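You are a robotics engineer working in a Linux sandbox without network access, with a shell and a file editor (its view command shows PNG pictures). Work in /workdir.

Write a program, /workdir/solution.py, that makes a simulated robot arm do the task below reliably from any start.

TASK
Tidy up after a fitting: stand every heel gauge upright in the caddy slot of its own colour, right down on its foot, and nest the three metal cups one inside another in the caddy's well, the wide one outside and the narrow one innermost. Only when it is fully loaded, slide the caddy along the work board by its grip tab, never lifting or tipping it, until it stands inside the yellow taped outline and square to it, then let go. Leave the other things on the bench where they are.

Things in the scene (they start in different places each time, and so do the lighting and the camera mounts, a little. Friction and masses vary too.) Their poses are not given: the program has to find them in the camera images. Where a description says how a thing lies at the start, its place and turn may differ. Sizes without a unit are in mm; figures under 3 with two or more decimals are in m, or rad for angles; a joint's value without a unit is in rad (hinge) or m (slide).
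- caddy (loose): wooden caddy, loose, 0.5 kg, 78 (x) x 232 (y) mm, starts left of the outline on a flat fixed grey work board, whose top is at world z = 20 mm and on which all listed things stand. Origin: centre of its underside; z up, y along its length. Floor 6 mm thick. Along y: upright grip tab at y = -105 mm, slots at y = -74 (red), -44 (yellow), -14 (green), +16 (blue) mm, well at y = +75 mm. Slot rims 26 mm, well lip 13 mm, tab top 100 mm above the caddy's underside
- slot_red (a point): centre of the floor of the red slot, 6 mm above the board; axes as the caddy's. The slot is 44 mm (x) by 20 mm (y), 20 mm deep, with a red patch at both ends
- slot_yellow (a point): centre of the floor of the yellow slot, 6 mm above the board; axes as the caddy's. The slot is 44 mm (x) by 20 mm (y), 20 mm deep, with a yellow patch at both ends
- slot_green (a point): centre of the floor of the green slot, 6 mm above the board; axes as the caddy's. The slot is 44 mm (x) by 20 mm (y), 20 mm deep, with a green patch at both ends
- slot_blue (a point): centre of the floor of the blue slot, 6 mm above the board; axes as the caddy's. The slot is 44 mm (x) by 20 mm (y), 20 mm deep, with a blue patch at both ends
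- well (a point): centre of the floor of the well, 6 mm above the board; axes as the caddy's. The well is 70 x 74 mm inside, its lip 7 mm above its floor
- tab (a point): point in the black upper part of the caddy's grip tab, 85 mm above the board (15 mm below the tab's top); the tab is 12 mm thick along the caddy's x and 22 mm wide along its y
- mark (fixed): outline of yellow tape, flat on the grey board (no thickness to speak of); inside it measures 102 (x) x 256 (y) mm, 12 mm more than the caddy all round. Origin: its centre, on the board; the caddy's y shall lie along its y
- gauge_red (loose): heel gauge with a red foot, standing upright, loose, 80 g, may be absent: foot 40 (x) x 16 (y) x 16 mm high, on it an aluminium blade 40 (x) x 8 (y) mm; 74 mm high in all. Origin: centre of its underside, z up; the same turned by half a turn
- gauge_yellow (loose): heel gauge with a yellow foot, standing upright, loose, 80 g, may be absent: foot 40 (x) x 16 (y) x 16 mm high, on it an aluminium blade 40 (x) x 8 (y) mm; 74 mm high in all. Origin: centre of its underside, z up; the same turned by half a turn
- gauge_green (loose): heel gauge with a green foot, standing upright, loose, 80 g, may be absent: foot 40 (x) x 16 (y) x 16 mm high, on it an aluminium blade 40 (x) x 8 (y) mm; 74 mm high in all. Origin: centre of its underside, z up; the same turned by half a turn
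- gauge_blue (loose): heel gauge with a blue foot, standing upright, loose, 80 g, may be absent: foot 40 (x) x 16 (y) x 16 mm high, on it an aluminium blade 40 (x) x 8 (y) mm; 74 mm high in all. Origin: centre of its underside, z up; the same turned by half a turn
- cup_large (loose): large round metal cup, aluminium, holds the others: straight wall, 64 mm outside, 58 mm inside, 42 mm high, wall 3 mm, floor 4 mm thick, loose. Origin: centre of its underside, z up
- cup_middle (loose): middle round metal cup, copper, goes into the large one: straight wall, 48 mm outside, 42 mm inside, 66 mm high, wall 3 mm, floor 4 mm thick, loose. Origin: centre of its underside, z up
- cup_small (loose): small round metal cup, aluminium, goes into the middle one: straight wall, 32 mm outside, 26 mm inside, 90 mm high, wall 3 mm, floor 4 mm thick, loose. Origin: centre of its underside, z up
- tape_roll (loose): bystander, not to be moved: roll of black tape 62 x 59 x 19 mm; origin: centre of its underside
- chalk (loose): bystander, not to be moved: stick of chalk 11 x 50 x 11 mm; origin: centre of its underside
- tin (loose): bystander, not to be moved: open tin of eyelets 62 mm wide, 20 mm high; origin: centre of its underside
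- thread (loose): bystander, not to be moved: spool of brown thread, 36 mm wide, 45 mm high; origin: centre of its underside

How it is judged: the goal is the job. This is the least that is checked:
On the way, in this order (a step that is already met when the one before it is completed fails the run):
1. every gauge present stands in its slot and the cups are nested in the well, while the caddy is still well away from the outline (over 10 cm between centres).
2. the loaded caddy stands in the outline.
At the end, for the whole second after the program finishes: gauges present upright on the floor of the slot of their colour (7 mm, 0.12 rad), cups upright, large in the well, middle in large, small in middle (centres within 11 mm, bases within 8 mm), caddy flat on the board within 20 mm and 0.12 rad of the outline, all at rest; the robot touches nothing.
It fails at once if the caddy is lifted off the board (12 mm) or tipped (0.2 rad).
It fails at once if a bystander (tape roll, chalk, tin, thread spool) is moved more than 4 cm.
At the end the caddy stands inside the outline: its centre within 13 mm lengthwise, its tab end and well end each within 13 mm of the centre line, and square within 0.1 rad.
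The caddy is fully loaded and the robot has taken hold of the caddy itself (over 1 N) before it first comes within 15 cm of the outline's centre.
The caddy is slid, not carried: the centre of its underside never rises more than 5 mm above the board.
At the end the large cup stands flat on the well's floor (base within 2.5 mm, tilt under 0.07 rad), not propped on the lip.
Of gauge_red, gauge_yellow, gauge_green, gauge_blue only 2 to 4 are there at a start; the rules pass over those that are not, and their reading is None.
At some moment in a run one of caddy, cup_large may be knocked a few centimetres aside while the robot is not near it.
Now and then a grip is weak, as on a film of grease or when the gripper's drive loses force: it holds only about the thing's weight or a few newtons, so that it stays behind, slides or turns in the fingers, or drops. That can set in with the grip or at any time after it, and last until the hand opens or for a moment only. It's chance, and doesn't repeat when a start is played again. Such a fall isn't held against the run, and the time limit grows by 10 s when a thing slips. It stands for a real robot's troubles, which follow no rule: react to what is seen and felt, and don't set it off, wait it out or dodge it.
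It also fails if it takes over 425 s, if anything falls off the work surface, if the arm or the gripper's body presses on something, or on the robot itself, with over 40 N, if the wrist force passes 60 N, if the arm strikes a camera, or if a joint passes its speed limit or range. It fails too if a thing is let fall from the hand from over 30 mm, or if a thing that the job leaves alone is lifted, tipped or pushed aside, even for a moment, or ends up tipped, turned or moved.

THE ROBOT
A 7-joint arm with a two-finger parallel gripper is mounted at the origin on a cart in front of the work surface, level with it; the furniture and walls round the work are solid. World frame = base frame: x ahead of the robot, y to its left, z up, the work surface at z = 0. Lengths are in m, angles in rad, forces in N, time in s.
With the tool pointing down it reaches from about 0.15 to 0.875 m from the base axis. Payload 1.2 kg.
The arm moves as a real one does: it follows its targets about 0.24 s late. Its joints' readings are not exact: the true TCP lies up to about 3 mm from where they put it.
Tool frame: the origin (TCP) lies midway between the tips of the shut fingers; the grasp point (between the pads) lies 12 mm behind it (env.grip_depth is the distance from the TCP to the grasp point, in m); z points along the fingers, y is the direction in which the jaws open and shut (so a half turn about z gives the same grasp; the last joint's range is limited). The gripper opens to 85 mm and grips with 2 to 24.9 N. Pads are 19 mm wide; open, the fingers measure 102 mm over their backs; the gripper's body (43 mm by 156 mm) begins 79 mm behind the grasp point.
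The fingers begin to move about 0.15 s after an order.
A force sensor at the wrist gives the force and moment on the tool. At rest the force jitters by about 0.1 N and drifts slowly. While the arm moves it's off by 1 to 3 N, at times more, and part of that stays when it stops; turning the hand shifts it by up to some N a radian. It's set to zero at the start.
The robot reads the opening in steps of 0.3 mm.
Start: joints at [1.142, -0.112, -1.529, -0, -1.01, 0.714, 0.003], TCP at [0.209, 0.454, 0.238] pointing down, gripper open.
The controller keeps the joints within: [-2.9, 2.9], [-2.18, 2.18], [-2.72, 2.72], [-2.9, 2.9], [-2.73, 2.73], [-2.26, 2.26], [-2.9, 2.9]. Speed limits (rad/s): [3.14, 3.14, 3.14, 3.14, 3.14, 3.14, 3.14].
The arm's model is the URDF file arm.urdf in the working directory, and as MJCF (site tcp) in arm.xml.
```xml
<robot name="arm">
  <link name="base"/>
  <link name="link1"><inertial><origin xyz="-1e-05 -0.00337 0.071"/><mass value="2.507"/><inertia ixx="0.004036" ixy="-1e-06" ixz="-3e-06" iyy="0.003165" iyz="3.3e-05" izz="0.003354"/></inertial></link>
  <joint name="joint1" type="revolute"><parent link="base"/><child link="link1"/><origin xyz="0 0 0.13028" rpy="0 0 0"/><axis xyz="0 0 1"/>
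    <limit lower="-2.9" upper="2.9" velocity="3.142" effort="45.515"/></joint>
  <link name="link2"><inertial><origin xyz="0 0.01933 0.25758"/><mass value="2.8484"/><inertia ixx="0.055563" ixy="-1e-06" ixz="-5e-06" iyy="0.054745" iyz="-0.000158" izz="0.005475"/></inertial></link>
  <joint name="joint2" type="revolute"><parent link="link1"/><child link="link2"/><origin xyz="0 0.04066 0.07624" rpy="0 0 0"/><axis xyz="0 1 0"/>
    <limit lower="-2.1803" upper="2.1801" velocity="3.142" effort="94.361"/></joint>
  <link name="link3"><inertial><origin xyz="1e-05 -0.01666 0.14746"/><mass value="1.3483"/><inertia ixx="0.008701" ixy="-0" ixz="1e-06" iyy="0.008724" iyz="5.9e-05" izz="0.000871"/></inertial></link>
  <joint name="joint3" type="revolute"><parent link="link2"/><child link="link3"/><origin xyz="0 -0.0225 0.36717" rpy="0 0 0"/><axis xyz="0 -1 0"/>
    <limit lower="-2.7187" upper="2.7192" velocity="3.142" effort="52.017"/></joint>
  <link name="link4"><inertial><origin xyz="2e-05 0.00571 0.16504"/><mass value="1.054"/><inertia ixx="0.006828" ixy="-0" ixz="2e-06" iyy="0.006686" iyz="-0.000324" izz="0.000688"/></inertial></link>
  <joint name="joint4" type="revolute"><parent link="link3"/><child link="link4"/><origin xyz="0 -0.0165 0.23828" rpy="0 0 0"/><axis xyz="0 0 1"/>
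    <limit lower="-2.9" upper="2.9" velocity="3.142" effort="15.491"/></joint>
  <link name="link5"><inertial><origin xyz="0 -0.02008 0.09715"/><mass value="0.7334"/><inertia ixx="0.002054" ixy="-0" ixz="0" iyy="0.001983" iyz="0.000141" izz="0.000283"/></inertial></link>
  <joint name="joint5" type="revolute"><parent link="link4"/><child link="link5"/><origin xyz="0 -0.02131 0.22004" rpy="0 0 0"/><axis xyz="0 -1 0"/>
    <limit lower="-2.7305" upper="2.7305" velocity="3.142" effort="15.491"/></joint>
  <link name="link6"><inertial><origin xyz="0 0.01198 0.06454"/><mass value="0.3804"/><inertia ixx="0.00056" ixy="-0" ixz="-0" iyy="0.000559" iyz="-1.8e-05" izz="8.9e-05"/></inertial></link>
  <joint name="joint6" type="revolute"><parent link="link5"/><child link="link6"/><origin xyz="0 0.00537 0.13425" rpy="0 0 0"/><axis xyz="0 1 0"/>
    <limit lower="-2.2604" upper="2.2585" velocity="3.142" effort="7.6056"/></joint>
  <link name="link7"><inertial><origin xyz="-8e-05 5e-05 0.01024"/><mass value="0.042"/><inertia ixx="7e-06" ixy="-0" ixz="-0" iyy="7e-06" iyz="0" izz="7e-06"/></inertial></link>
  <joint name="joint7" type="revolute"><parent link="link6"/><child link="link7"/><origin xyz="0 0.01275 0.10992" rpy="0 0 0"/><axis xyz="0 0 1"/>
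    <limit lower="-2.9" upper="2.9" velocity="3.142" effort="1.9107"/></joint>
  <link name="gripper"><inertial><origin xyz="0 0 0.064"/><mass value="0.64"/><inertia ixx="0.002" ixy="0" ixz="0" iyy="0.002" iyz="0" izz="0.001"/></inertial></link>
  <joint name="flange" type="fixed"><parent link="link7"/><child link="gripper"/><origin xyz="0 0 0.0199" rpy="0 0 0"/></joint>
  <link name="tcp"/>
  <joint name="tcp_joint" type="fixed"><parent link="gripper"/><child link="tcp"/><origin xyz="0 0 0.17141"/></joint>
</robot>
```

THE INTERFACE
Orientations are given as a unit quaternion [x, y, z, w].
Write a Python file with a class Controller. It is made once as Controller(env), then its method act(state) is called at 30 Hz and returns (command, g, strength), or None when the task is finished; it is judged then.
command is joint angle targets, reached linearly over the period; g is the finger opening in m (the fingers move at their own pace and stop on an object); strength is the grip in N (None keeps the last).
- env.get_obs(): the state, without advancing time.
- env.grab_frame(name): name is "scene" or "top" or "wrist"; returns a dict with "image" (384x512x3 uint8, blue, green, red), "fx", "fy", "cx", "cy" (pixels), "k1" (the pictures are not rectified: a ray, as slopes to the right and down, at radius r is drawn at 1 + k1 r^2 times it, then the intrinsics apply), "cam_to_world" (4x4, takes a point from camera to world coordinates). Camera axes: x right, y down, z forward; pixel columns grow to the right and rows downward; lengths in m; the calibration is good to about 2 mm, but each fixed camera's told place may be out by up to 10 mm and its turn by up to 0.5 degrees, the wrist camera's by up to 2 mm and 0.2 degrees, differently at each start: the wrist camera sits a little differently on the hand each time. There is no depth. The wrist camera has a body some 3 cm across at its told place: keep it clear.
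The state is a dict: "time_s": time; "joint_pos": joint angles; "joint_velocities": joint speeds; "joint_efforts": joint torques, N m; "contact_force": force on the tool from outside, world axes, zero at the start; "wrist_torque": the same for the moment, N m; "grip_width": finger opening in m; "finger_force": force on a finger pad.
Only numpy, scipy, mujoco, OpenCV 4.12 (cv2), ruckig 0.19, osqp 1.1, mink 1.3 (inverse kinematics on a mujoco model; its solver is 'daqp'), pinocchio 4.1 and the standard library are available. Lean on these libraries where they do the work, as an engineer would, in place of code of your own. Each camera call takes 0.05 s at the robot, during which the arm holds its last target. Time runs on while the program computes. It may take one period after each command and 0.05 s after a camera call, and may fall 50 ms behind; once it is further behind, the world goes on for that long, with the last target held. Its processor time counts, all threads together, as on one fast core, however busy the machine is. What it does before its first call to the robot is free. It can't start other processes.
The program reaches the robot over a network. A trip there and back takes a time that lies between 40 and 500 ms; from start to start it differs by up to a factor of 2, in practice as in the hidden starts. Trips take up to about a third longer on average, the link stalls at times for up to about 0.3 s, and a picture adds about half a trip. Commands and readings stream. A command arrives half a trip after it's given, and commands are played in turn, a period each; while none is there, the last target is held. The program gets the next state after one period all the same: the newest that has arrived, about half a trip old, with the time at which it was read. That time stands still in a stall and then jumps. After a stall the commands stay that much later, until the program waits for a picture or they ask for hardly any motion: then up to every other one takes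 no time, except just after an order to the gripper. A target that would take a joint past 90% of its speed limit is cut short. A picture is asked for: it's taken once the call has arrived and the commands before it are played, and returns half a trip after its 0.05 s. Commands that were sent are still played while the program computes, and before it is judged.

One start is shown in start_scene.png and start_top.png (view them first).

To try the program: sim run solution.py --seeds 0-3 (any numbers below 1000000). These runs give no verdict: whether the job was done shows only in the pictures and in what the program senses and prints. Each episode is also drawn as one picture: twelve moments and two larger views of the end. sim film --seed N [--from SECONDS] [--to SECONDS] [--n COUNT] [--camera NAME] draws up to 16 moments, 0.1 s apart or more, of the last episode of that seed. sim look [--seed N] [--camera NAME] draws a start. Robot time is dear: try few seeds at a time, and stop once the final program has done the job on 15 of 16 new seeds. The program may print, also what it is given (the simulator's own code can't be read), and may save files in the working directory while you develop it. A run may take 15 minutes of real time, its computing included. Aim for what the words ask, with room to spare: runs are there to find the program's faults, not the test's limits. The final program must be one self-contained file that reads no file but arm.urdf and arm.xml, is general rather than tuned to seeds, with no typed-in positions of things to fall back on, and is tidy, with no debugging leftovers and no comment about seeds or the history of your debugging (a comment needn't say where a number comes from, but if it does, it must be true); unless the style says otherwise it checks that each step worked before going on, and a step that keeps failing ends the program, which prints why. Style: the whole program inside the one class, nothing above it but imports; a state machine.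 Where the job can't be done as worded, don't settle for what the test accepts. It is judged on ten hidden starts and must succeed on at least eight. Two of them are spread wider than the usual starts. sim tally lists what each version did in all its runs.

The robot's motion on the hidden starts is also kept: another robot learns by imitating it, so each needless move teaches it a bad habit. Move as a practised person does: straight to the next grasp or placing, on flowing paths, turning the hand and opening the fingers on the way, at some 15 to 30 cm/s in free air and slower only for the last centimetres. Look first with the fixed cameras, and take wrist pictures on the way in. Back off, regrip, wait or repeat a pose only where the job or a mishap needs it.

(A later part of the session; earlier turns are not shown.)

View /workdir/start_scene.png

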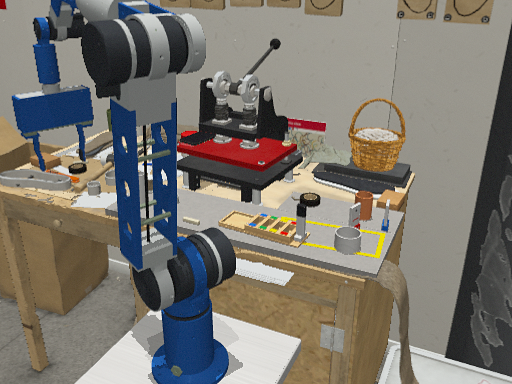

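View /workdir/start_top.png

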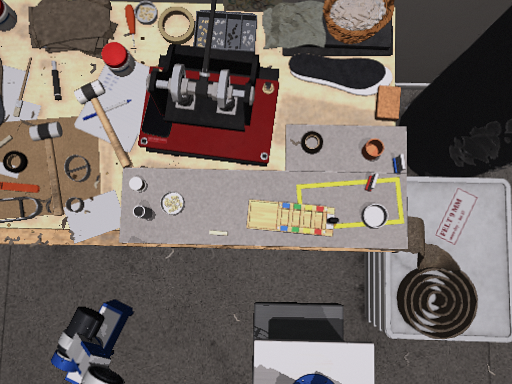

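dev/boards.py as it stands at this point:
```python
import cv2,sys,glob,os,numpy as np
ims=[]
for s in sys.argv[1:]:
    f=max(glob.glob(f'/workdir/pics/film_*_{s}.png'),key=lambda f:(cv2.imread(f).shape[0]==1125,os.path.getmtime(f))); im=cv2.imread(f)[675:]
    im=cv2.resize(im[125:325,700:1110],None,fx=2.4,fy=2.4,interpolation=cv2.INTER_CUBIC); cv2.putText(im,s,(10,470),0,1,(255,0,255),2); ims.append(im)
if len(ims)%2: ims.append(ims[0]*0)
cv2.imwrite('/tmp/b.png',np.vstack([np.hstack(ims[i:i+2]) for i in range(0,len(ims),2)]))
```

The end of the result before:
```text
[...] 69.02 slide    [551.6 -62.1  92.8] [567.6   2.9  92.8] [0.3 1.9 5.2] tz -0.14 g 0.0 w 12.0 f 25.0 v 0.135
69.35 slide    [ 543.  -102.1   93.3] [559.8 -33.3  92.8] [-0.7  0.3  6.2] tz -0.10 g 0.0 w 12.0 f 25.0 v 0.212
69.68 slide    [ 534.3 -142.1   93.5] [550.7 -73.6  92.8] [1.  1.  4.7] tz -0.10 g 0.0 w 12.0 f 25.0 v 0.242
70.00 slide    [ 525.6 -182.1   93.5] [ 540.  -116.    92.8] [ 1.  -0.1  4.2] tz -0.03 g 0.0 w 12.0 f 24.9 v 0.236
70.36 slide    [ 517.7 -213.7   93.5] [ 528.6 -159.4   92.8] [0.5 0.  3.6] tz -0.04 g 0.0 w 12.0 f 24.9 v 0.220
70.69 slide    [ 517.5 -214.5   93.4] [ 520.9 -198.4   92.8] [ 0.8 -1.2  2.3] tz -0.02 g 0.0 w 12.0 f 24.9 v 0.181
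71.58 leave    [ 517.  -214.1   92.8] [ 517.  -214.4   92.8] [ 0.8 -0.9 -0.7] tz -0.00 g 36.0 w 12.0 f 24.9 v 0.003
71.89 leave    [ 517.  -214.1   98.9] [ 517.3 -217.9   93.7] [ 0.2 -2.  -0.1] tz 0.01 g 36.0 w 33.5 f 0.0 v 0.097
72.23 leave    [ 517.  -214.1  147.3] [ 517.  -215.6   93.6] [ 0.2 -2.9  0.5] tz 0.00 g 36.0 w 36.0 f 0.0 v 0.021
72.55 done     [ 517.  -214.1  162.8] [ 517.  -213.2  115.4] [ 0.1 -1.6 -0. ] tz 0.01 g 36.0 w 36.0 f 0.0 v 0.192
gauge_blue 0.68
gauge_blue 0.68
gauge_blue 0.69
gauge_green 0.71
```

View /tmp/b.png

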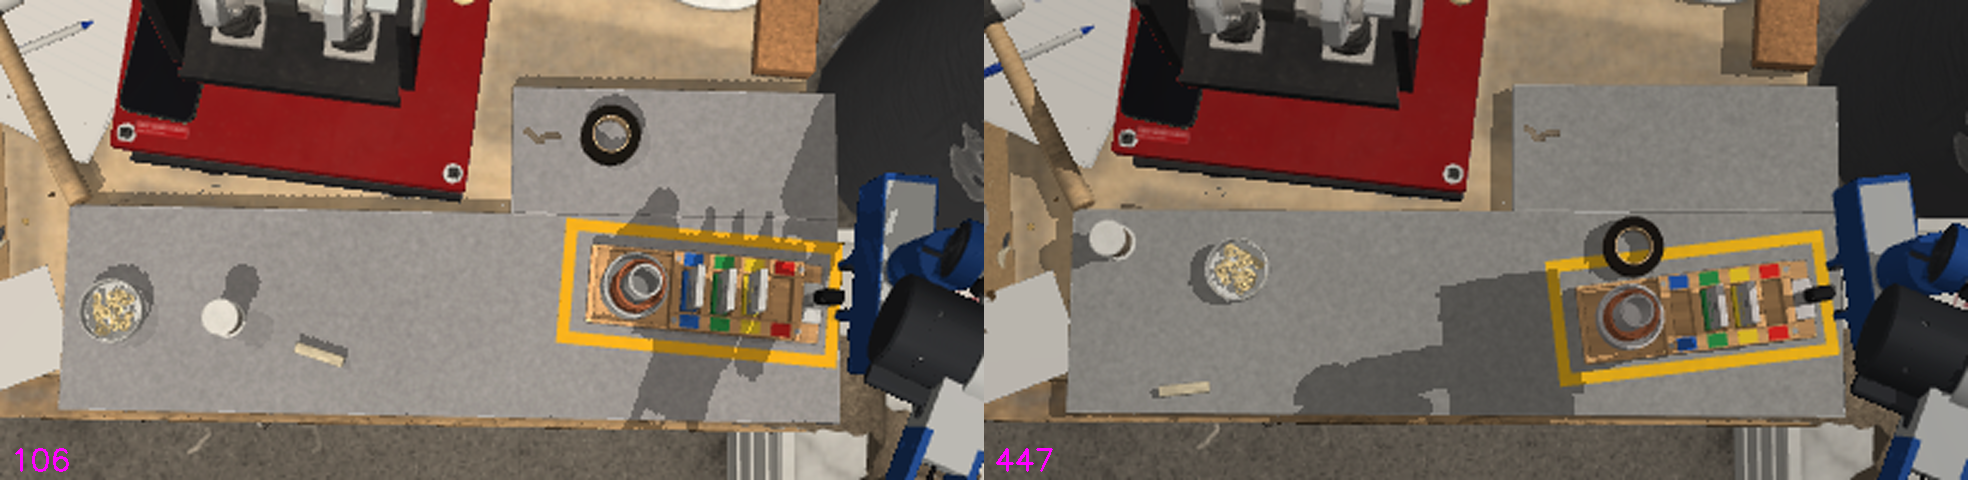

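```bash
cd /workdir && awk 'length>120' solution.py; cp solution.py dev/v8.py && sim run solution.py --seeds 120-123 | grep -v drawn && python dev/boards.py 120 121 122 123; sim tally | tail -1
```

View /tmp/b.png

```text
seed 120: ran (75.13 s, 2.73 s of it while the program computed)
  peaks (forces smoothed over 0.04 s; joint_speed as a share of its limit): {'wrist_N': 7.37, 'joint_speed': 0.4}
  printed:
    73.6 s: the caddy stands in the outline, within 2 mm, with cup_large, cup_middle, cup_small, gauge_red, gauge_green, gauge_blue
seed 121: ran (82.03 s, 3.12 s of it while the program computed)
  peaks (forces smoothed over 0.04 s; joint_speed as a share of its limit): {'wrist_N': 7.44, 'joint_speed': 0.4}
  printed:
    31.2 s: cup_small slipped out of the fingers
    65.9 s: gauge_blue or the caddy has shifted
    80.5 s: the caddy stands in the outline, within 3 mm, with cup_large, cup_middle, cup_small, gauge_red, gauge_green, gauge_blue
seed 122: ran (95.93 s, 2.94 s of it while the program computed)
  peaks (forces smoothed over 0.04 s; joint_speed as a share of its limit): {'wrist_N': 10.27, 'joint_speed': 0.39}
  printed:
    72.9 s: gauge_blue slipped out of the fingers
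    94.3 s: the caddy stands in the outline, within 4 mm, with cup_large, cup_middle, cup_small, gauge_red, gauge_yellow, gauge_green, gauge_blue
seed 123: ran (70.34 s, 2.78 s of it while the program computed)
  peaks (forces smoothed over 0.04 s; joint_speed as a share of its limit): {'wrist_N': 6.35, 'joint_speed': 0.39}
  printed:
    39.5 s: gauge_yellow slipped out of the fingers
    68.8 s: the caddy stands in the outline, within 2 mm, with cup_large, cup_middle, cup_small, gauge_yellow, gauge_green
4 run
version 22, solution.py as it stands: 4 runs, on seeds 120-123; peak wrist force 10 N, highest fall 0 mm, largest shift of a thing to be left alone 0 mm
```

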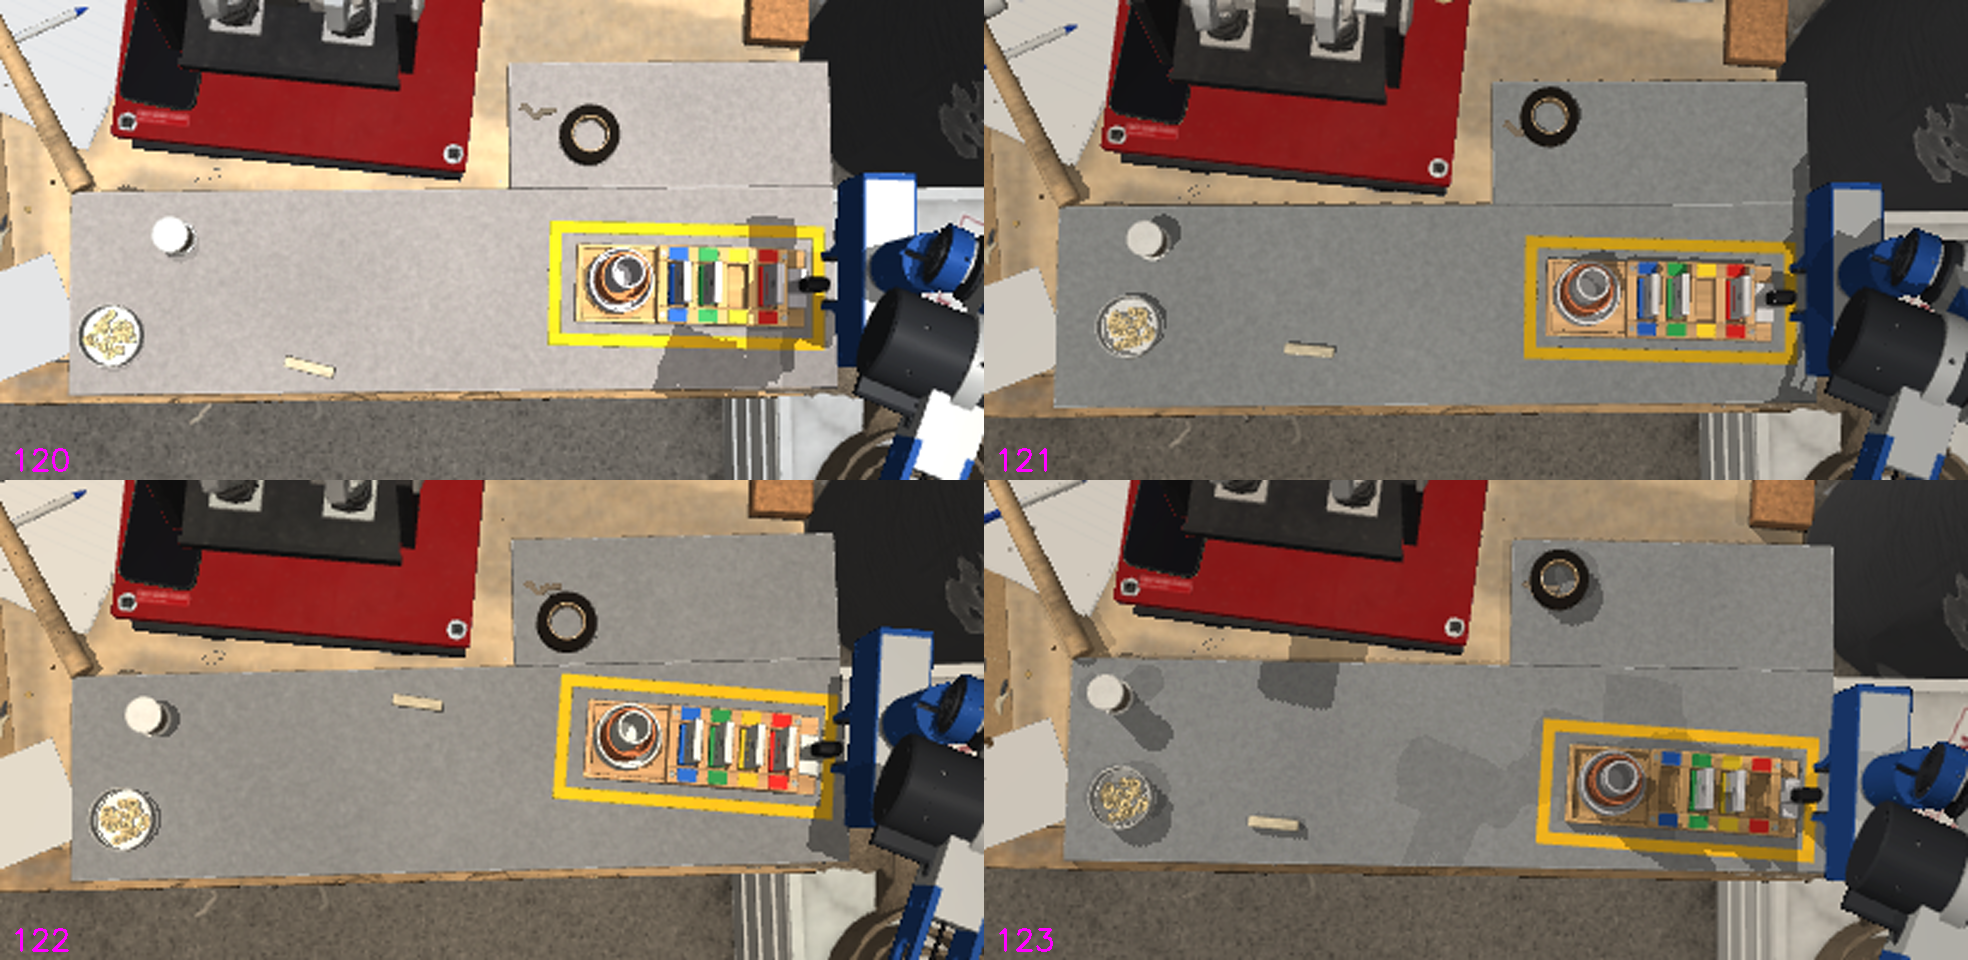

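```bash
cd /workdir && sim run solution.py --seeds 124-127 | grep -v drawn && python dev/boards.py 124 125 126 127; sim tally | tail -1
```

View /tmp/b.png

```text
seed 124: ran (90.53 s, 3.06 s of it while the program computed)
  peaks (forces smoothed over 0.04 s; joint_speed as a share of its limit): {'wrist_N': 11.58, 'joint_speed': 0.39}
  printed:
    59.0 s: gauge_green slipped out of the fingers
    85.7 s: the caddy stands 16 mm off
    89.0 s: the caddy stands in the outline, within 5 mm, with cup_large, cup_middle, cup_small, gauge_red, gauge_yellow, gauge_green, gauge_blue
seed 125: ran (82.1 s, 2.92 s of it while the program computed)
  peaks (forces smoothed over 0.04 s; joint_speed as a share of its limit): {'wrist_N': 7.53, 'joint_speed': 0.41}
  printed:
    80.6 s: the caddy stands in the outline, within 2 mm, with cup_large, cup_middle, cup_small, gauge_red, gauge_yellow, gauge_green, gauge_blue
seed 126: ran (85.7 s, 3.18 s of it while the program computed)
  peaks (forces smoothed over 0.04 s; joint_speed as a share of its limit): {'wrist_N': 12.39, 'joint_speed': 0.44}
  printed:
    31.5 s: cup_small or the caddy has shifted
    84.2 s: the caddy stands in the outline, within 7 mm, with cup_large, cup_middle, cup_small, gauge_red, gauge_yellow, gauge_green, gauge_blue
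seed 127: ran (80.66 s, 2.66 s of it while the program computed)
  peaks (forces smoothed over 0.04 s; joint_speed as a share of its limit): {'wrist_N': 7.16, 'joint_speed': 0.4}
  printed:
    37.9 s: gauge_red slipped out of the fingers
    51.2 s: gauge_yellow slipped out of the fingers
    79.2 s: the caddy stands in the outline, within 2 mm, with cup_large, cup_middle, cup_small, gauge_red, gauge_yellow, gauge_green
4 run
version 22, solution.py as it stands: 8 runs, on seeds 120-127; peak wrist force 12 N, highest fall 0 mm, largest shift of a thing to be left alone 0 mm
```

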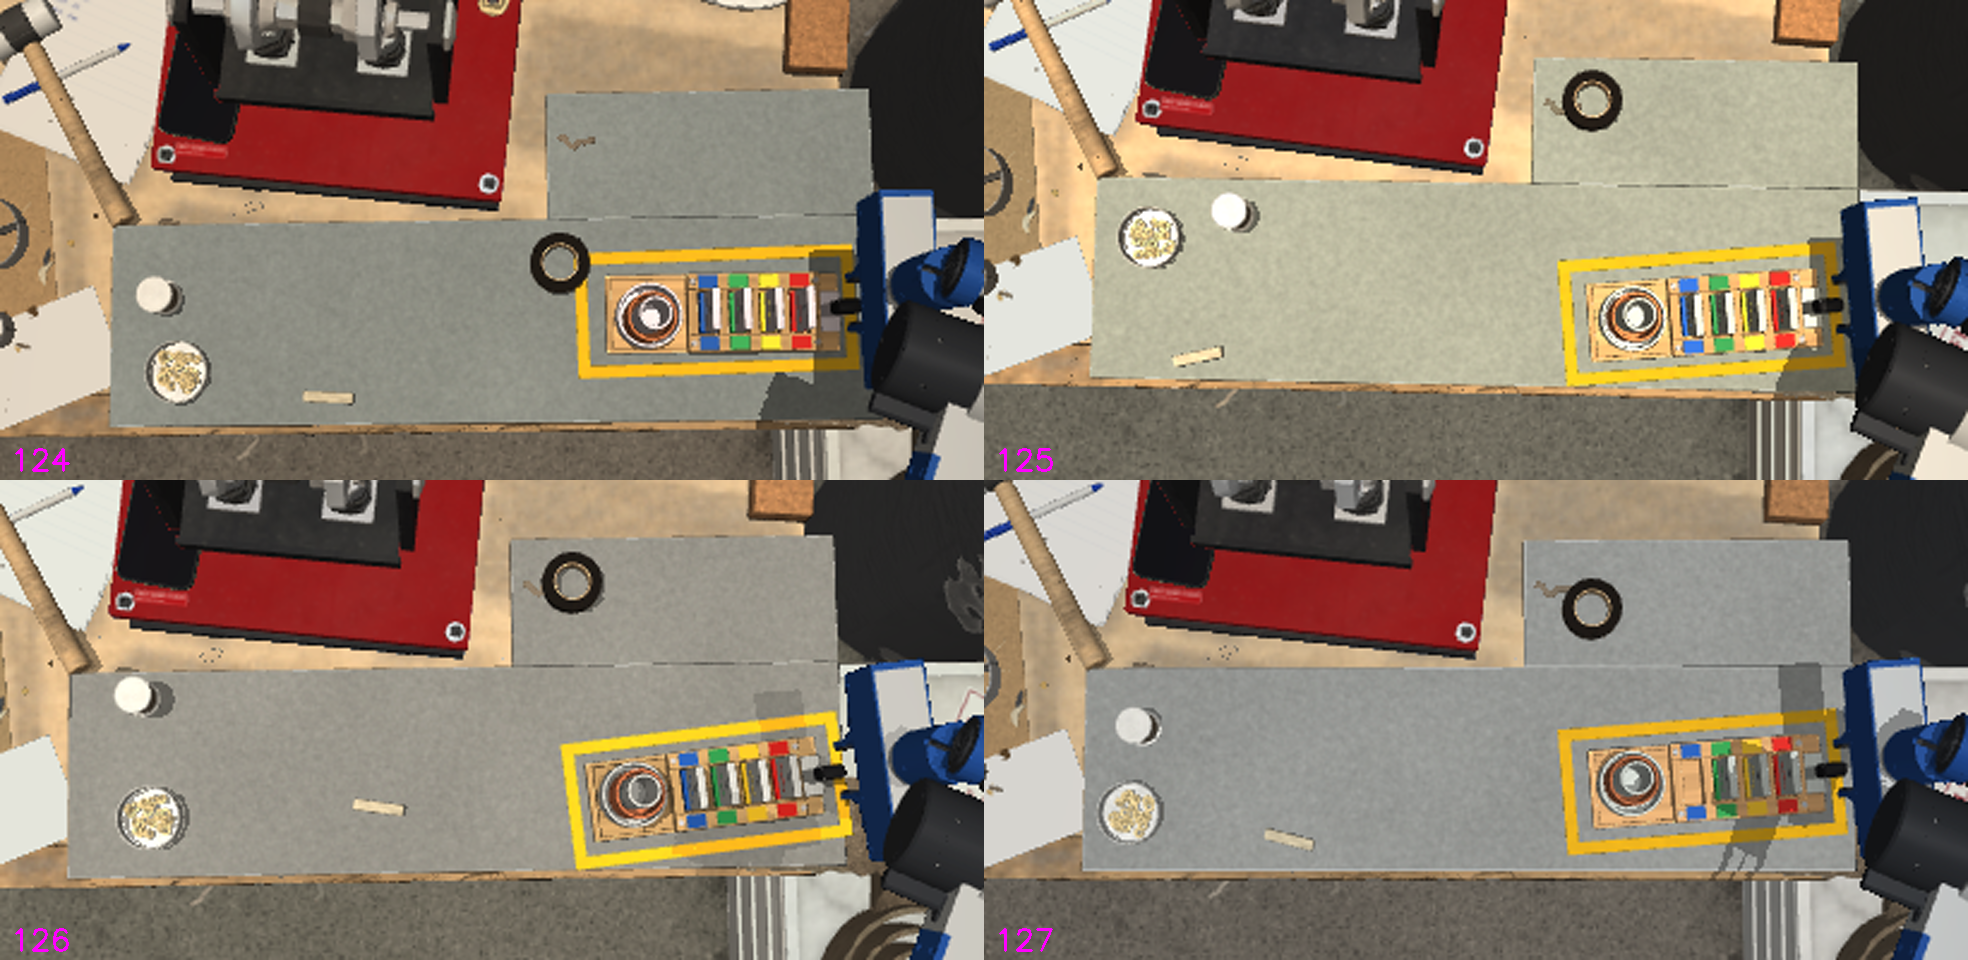

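```bash
cd /workdir && sim run solution.py --seeds 128-131 | grep -v drawn && python dev/boards.py 128 129 130 131; sim tally | tail -1
```

View /tmp/b.png

```text
seed 128: ran (83.18 s, 2.98 s of it while the program computed)
  peaks (forces smoothed over 0.04 s; joint_speed as a share of its limit): {'wrist_N': 7.14, 'joint_speed': 0.4}
  printed:
    81.7 s: the caddy stands in the outline, within 4 mm, with cup_large, cup_middle, cup_small, gauge_red, gauge_yellow, gauge_green, gauge_blue
seed 129: ran (65.38 s, 2.49 s of it while the program computed)
  peaks (forces smoothed over 0.04 s; joint_speed as a share of its limit): {'wrist_N': 7.51, 'joint_speed': 0.4}
  printed:
    63.8 s: the caddy stands in the outline, within 2 mm, with cup_large, cup_middle, cup_small, gauge_red, gauge_green
seed 130: ran (95.41 s, 3.55 s of it while the program computed)
  peaks (forces smoothed over 0.04 s; joint_speed as a share of its limit): {'wrist_N': 17.66, 'joint_speed': 0.4}
  printed:
    42.0 s: gauge_red caught on the rim
    42.4 s: gauge_red has turned in the fingers
    52.0 s: gauge_red or the caddy has shifted
    91.2 s: the caddy stands 8 mm off
    93.9 s: the caddy stands in the outline, within 5 mm, with cup_large, cup_middle, cup_small, gauge_red, gauge_yellow, gauge_green, gauge_blue
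seed 131: ran (71.7 s, 2.62 s of it while the program computed)
  peaks (forces smoothed over 0.04 s; joint_speed as a share of its limit): {'wrist_N': 8.51, 'joint_speed': 0.4}
  printed:
    70.2 s: the caddy stands in the outline, within 3 mm, with cup_large, cup_middle, cup_small, gauge_red, gauge_yellow, gauge_green
4 run
version 22, solution.py as it stands: 12 runs, on seeds 120-131; peak wrist force 18 N, highest fall 0 mm, largest shift of a thing to be left alone 0 mm
```

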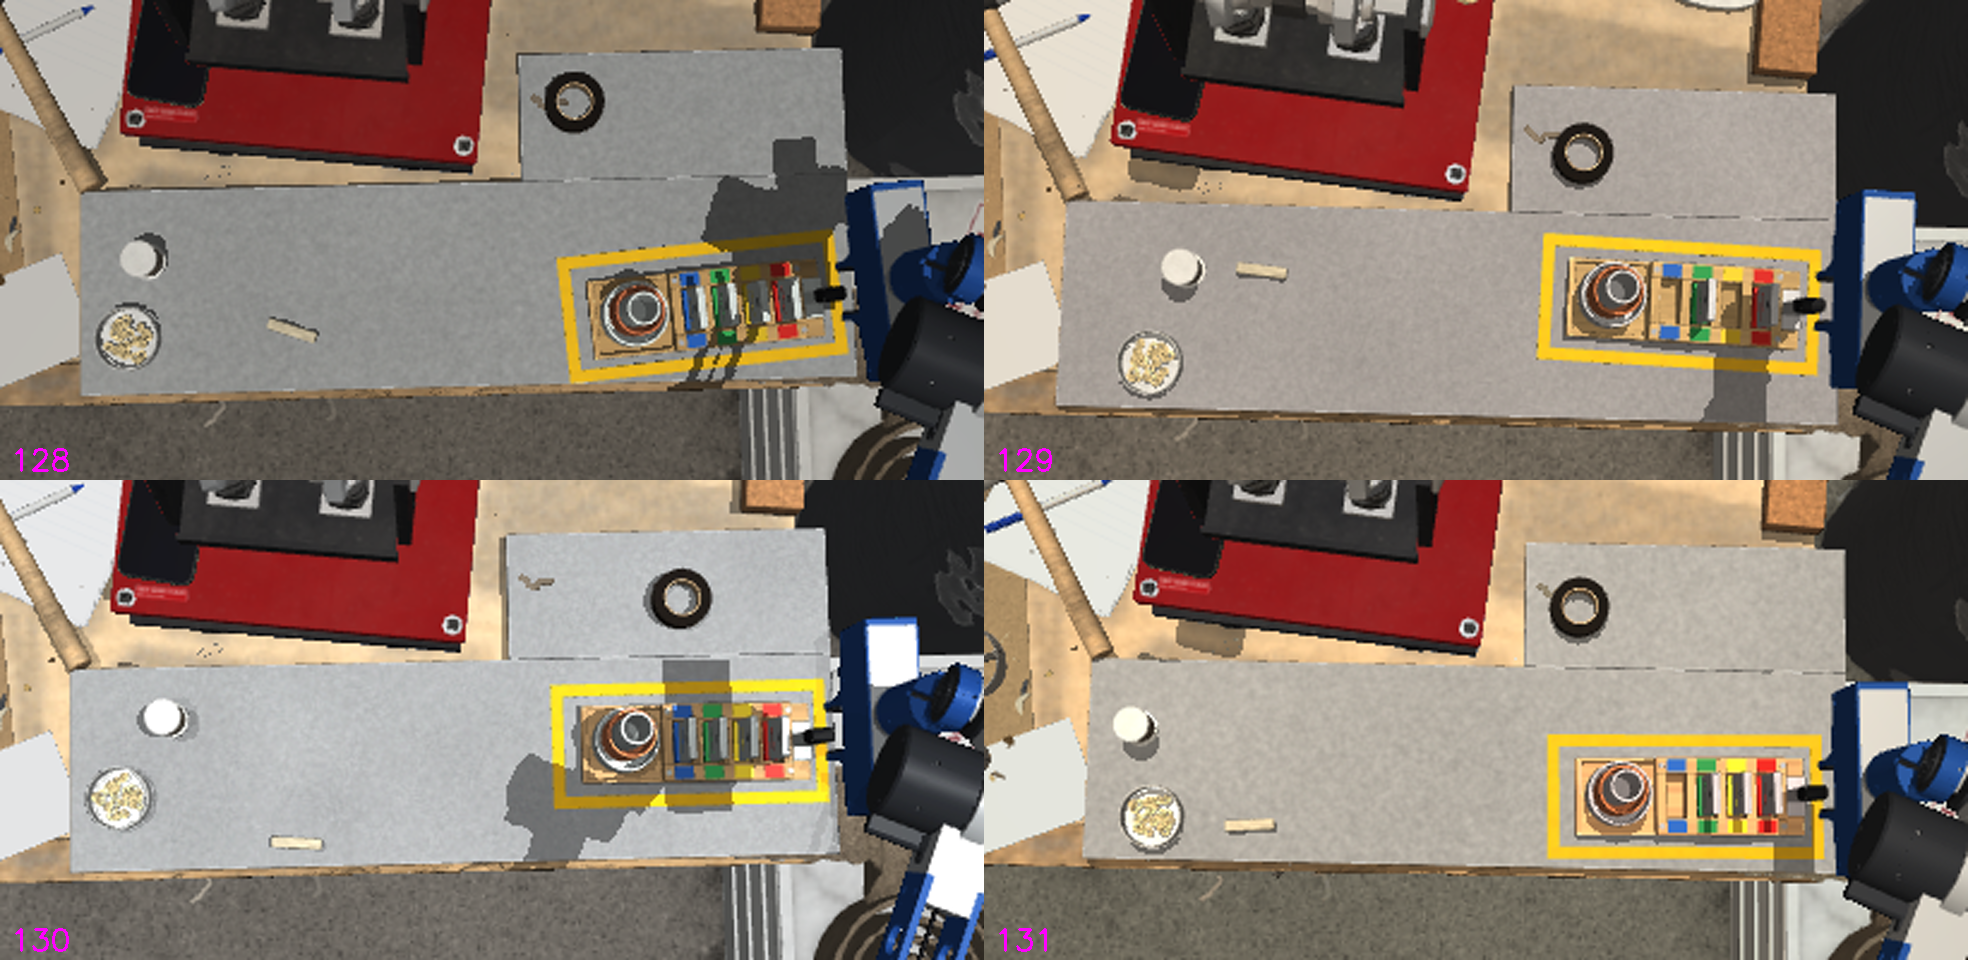

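```bash
cd /workdir && p=$(sim film --seed 130 --from 37 --to 55 --n 16 --camera wrist | sed 's/picture: //'); cp $p /tmp/a.png; sim run solution.py --seeds 132-135 | grep -v drawn && python dev/boards.py 132 133 134 135; sim tally | tail -1
```

View /tmp/b.png

View /tmp/a.png

```text
seed 132: ran (86.42 s, 2.91 s of it while the program computed)
  peaks (forces smoothed over 0.04 s; joint_speed as a share of its limit): {'wrist_N': 7.36, 'joint_speed': 0.4}
  printed:
    18.7 s: cup_middle slipped out of the fingers
    84.9 s: the caddy stands in the outline, within 3 mm, with cup_large, cup_middle, cup_small, gauge_red, gauge_yellow, gauge_green, gauge_blue
seed 133: ran (87.13 s, 2.88 s of it while the program computed)
  peaks (forces smoothed over 0.04 s; joint_speed as a share of its limit): {'wrist_N': 8.74, 'joint_speed': 0.39}
  printed:
    29.0 s: cup_small slipped out of the fingers
    85.6 s: the caddy stands in the outline, within 6 mm, with cup_large, cup_middle, cup_small, gauge_red, gauge_yellow, gauge_green, gauge_blue
seed 134: ran (16.72 s, 2.1 s of it while the program computed)
  peaks (forces smoothed over 0.04 s; joint_speed as a share of its limit): {'wrist_N': 1.91, 'joint_speed': 0.21}
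  printed:
    10.4 s: cannot make out the caddy
    15.2 s: stopped: the press covers the place of cup_large, and the caddy may not be moved yet
seed 135: ran (72.76 s, 2.84 s of it while the program computed)
  peaks (forces smoothed over 0.04 s; joint_speed as a share of its limit): {'wrist_N': 8.56, 'joint_speed': 0.39}
  printed:
    45.1 s: gauge_red or the caddy has shifted
    71.2 s: the caddy stands in the outline, within 2 mm, with cup_large, cup_middle, cup_small, gauge_red, gauge_green
4 run
version 22, solution.py as it stands: 16 runs, on seeds 120-135; peak wrist force 18 N, highest fall 8 mm, largest shift of a thing to be left alone 0 mm
```

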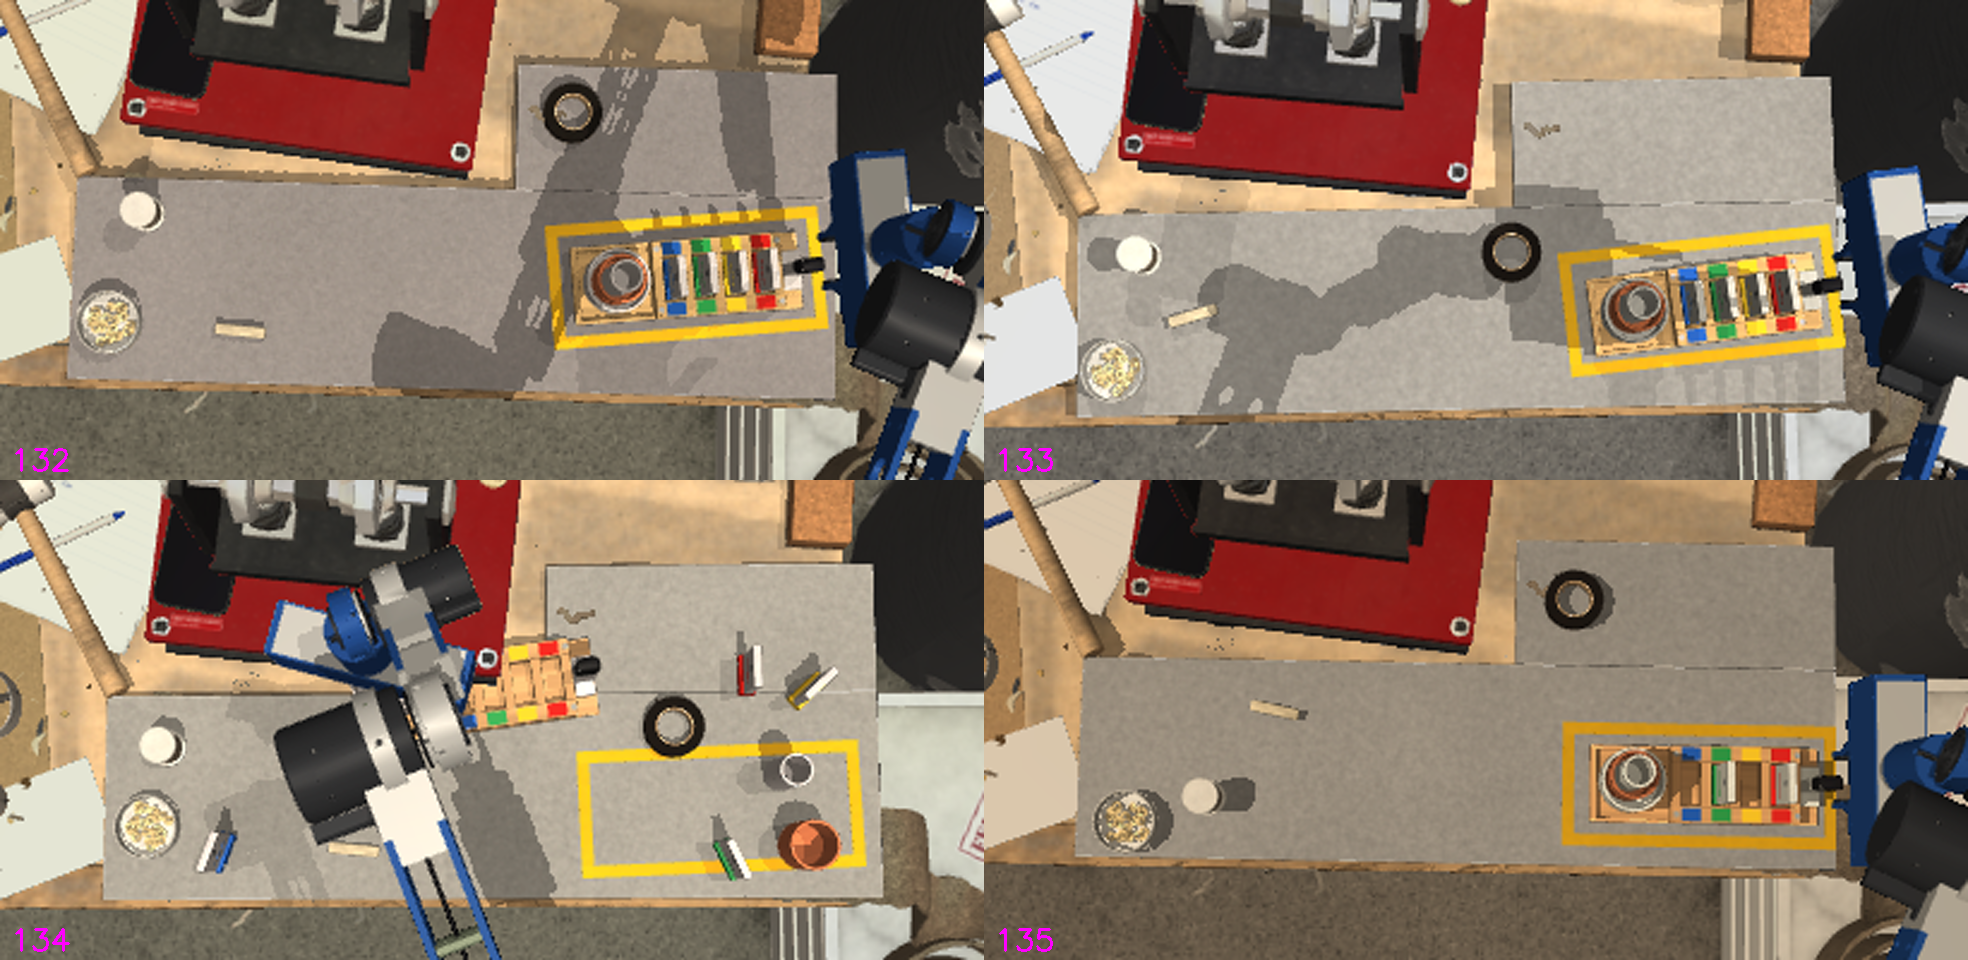

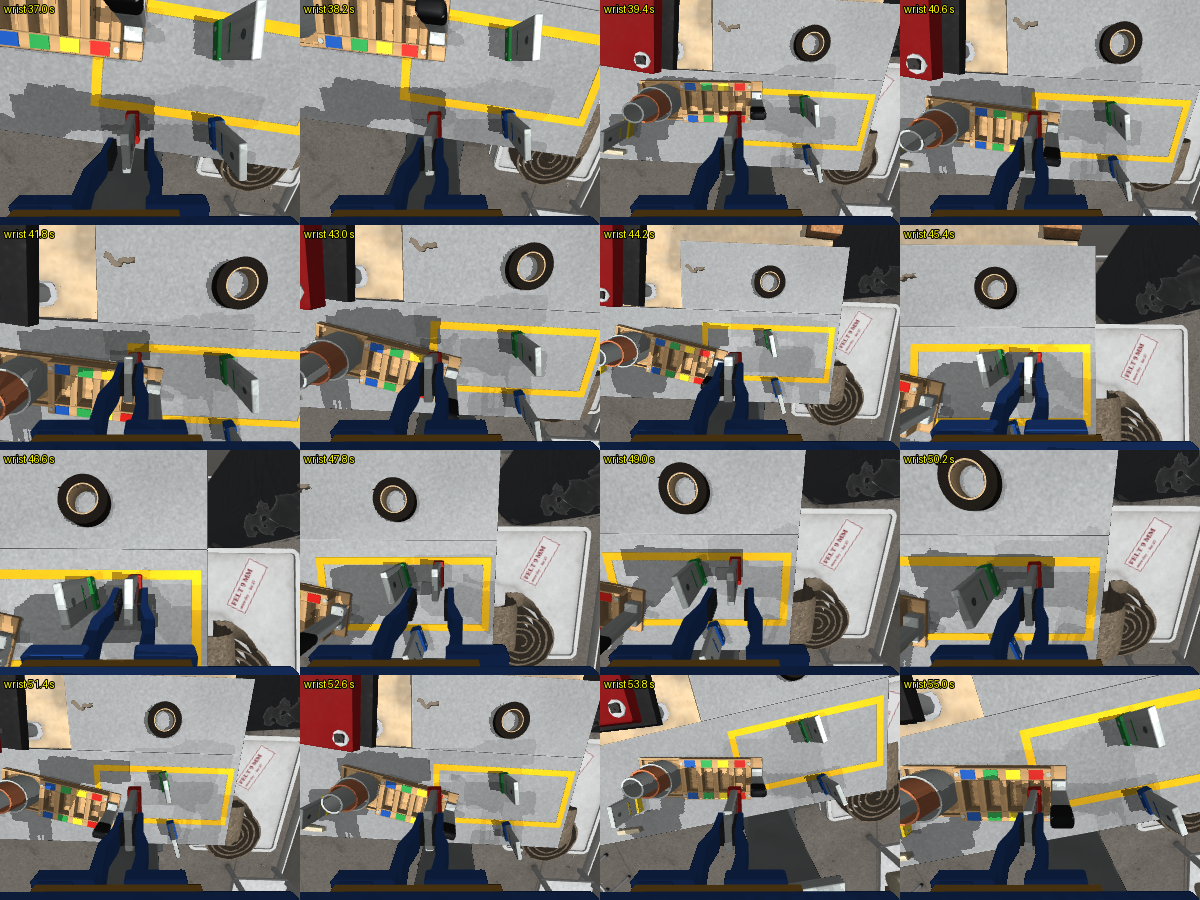

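```bash
cd /workdir && p=$(sim film --seed 130 --from 40.0 --to 42.25 --n 16 --camera wrist | sed 's/picture: //'); cp $p /tmp/a.png; p=$(sim film --seed 134 --from 0 --to 15 --n 8 --camera top | sed 's/picture: //'); cp $p /tmp/c.png
```

View /tmp/a.png

View /tmp/c.png

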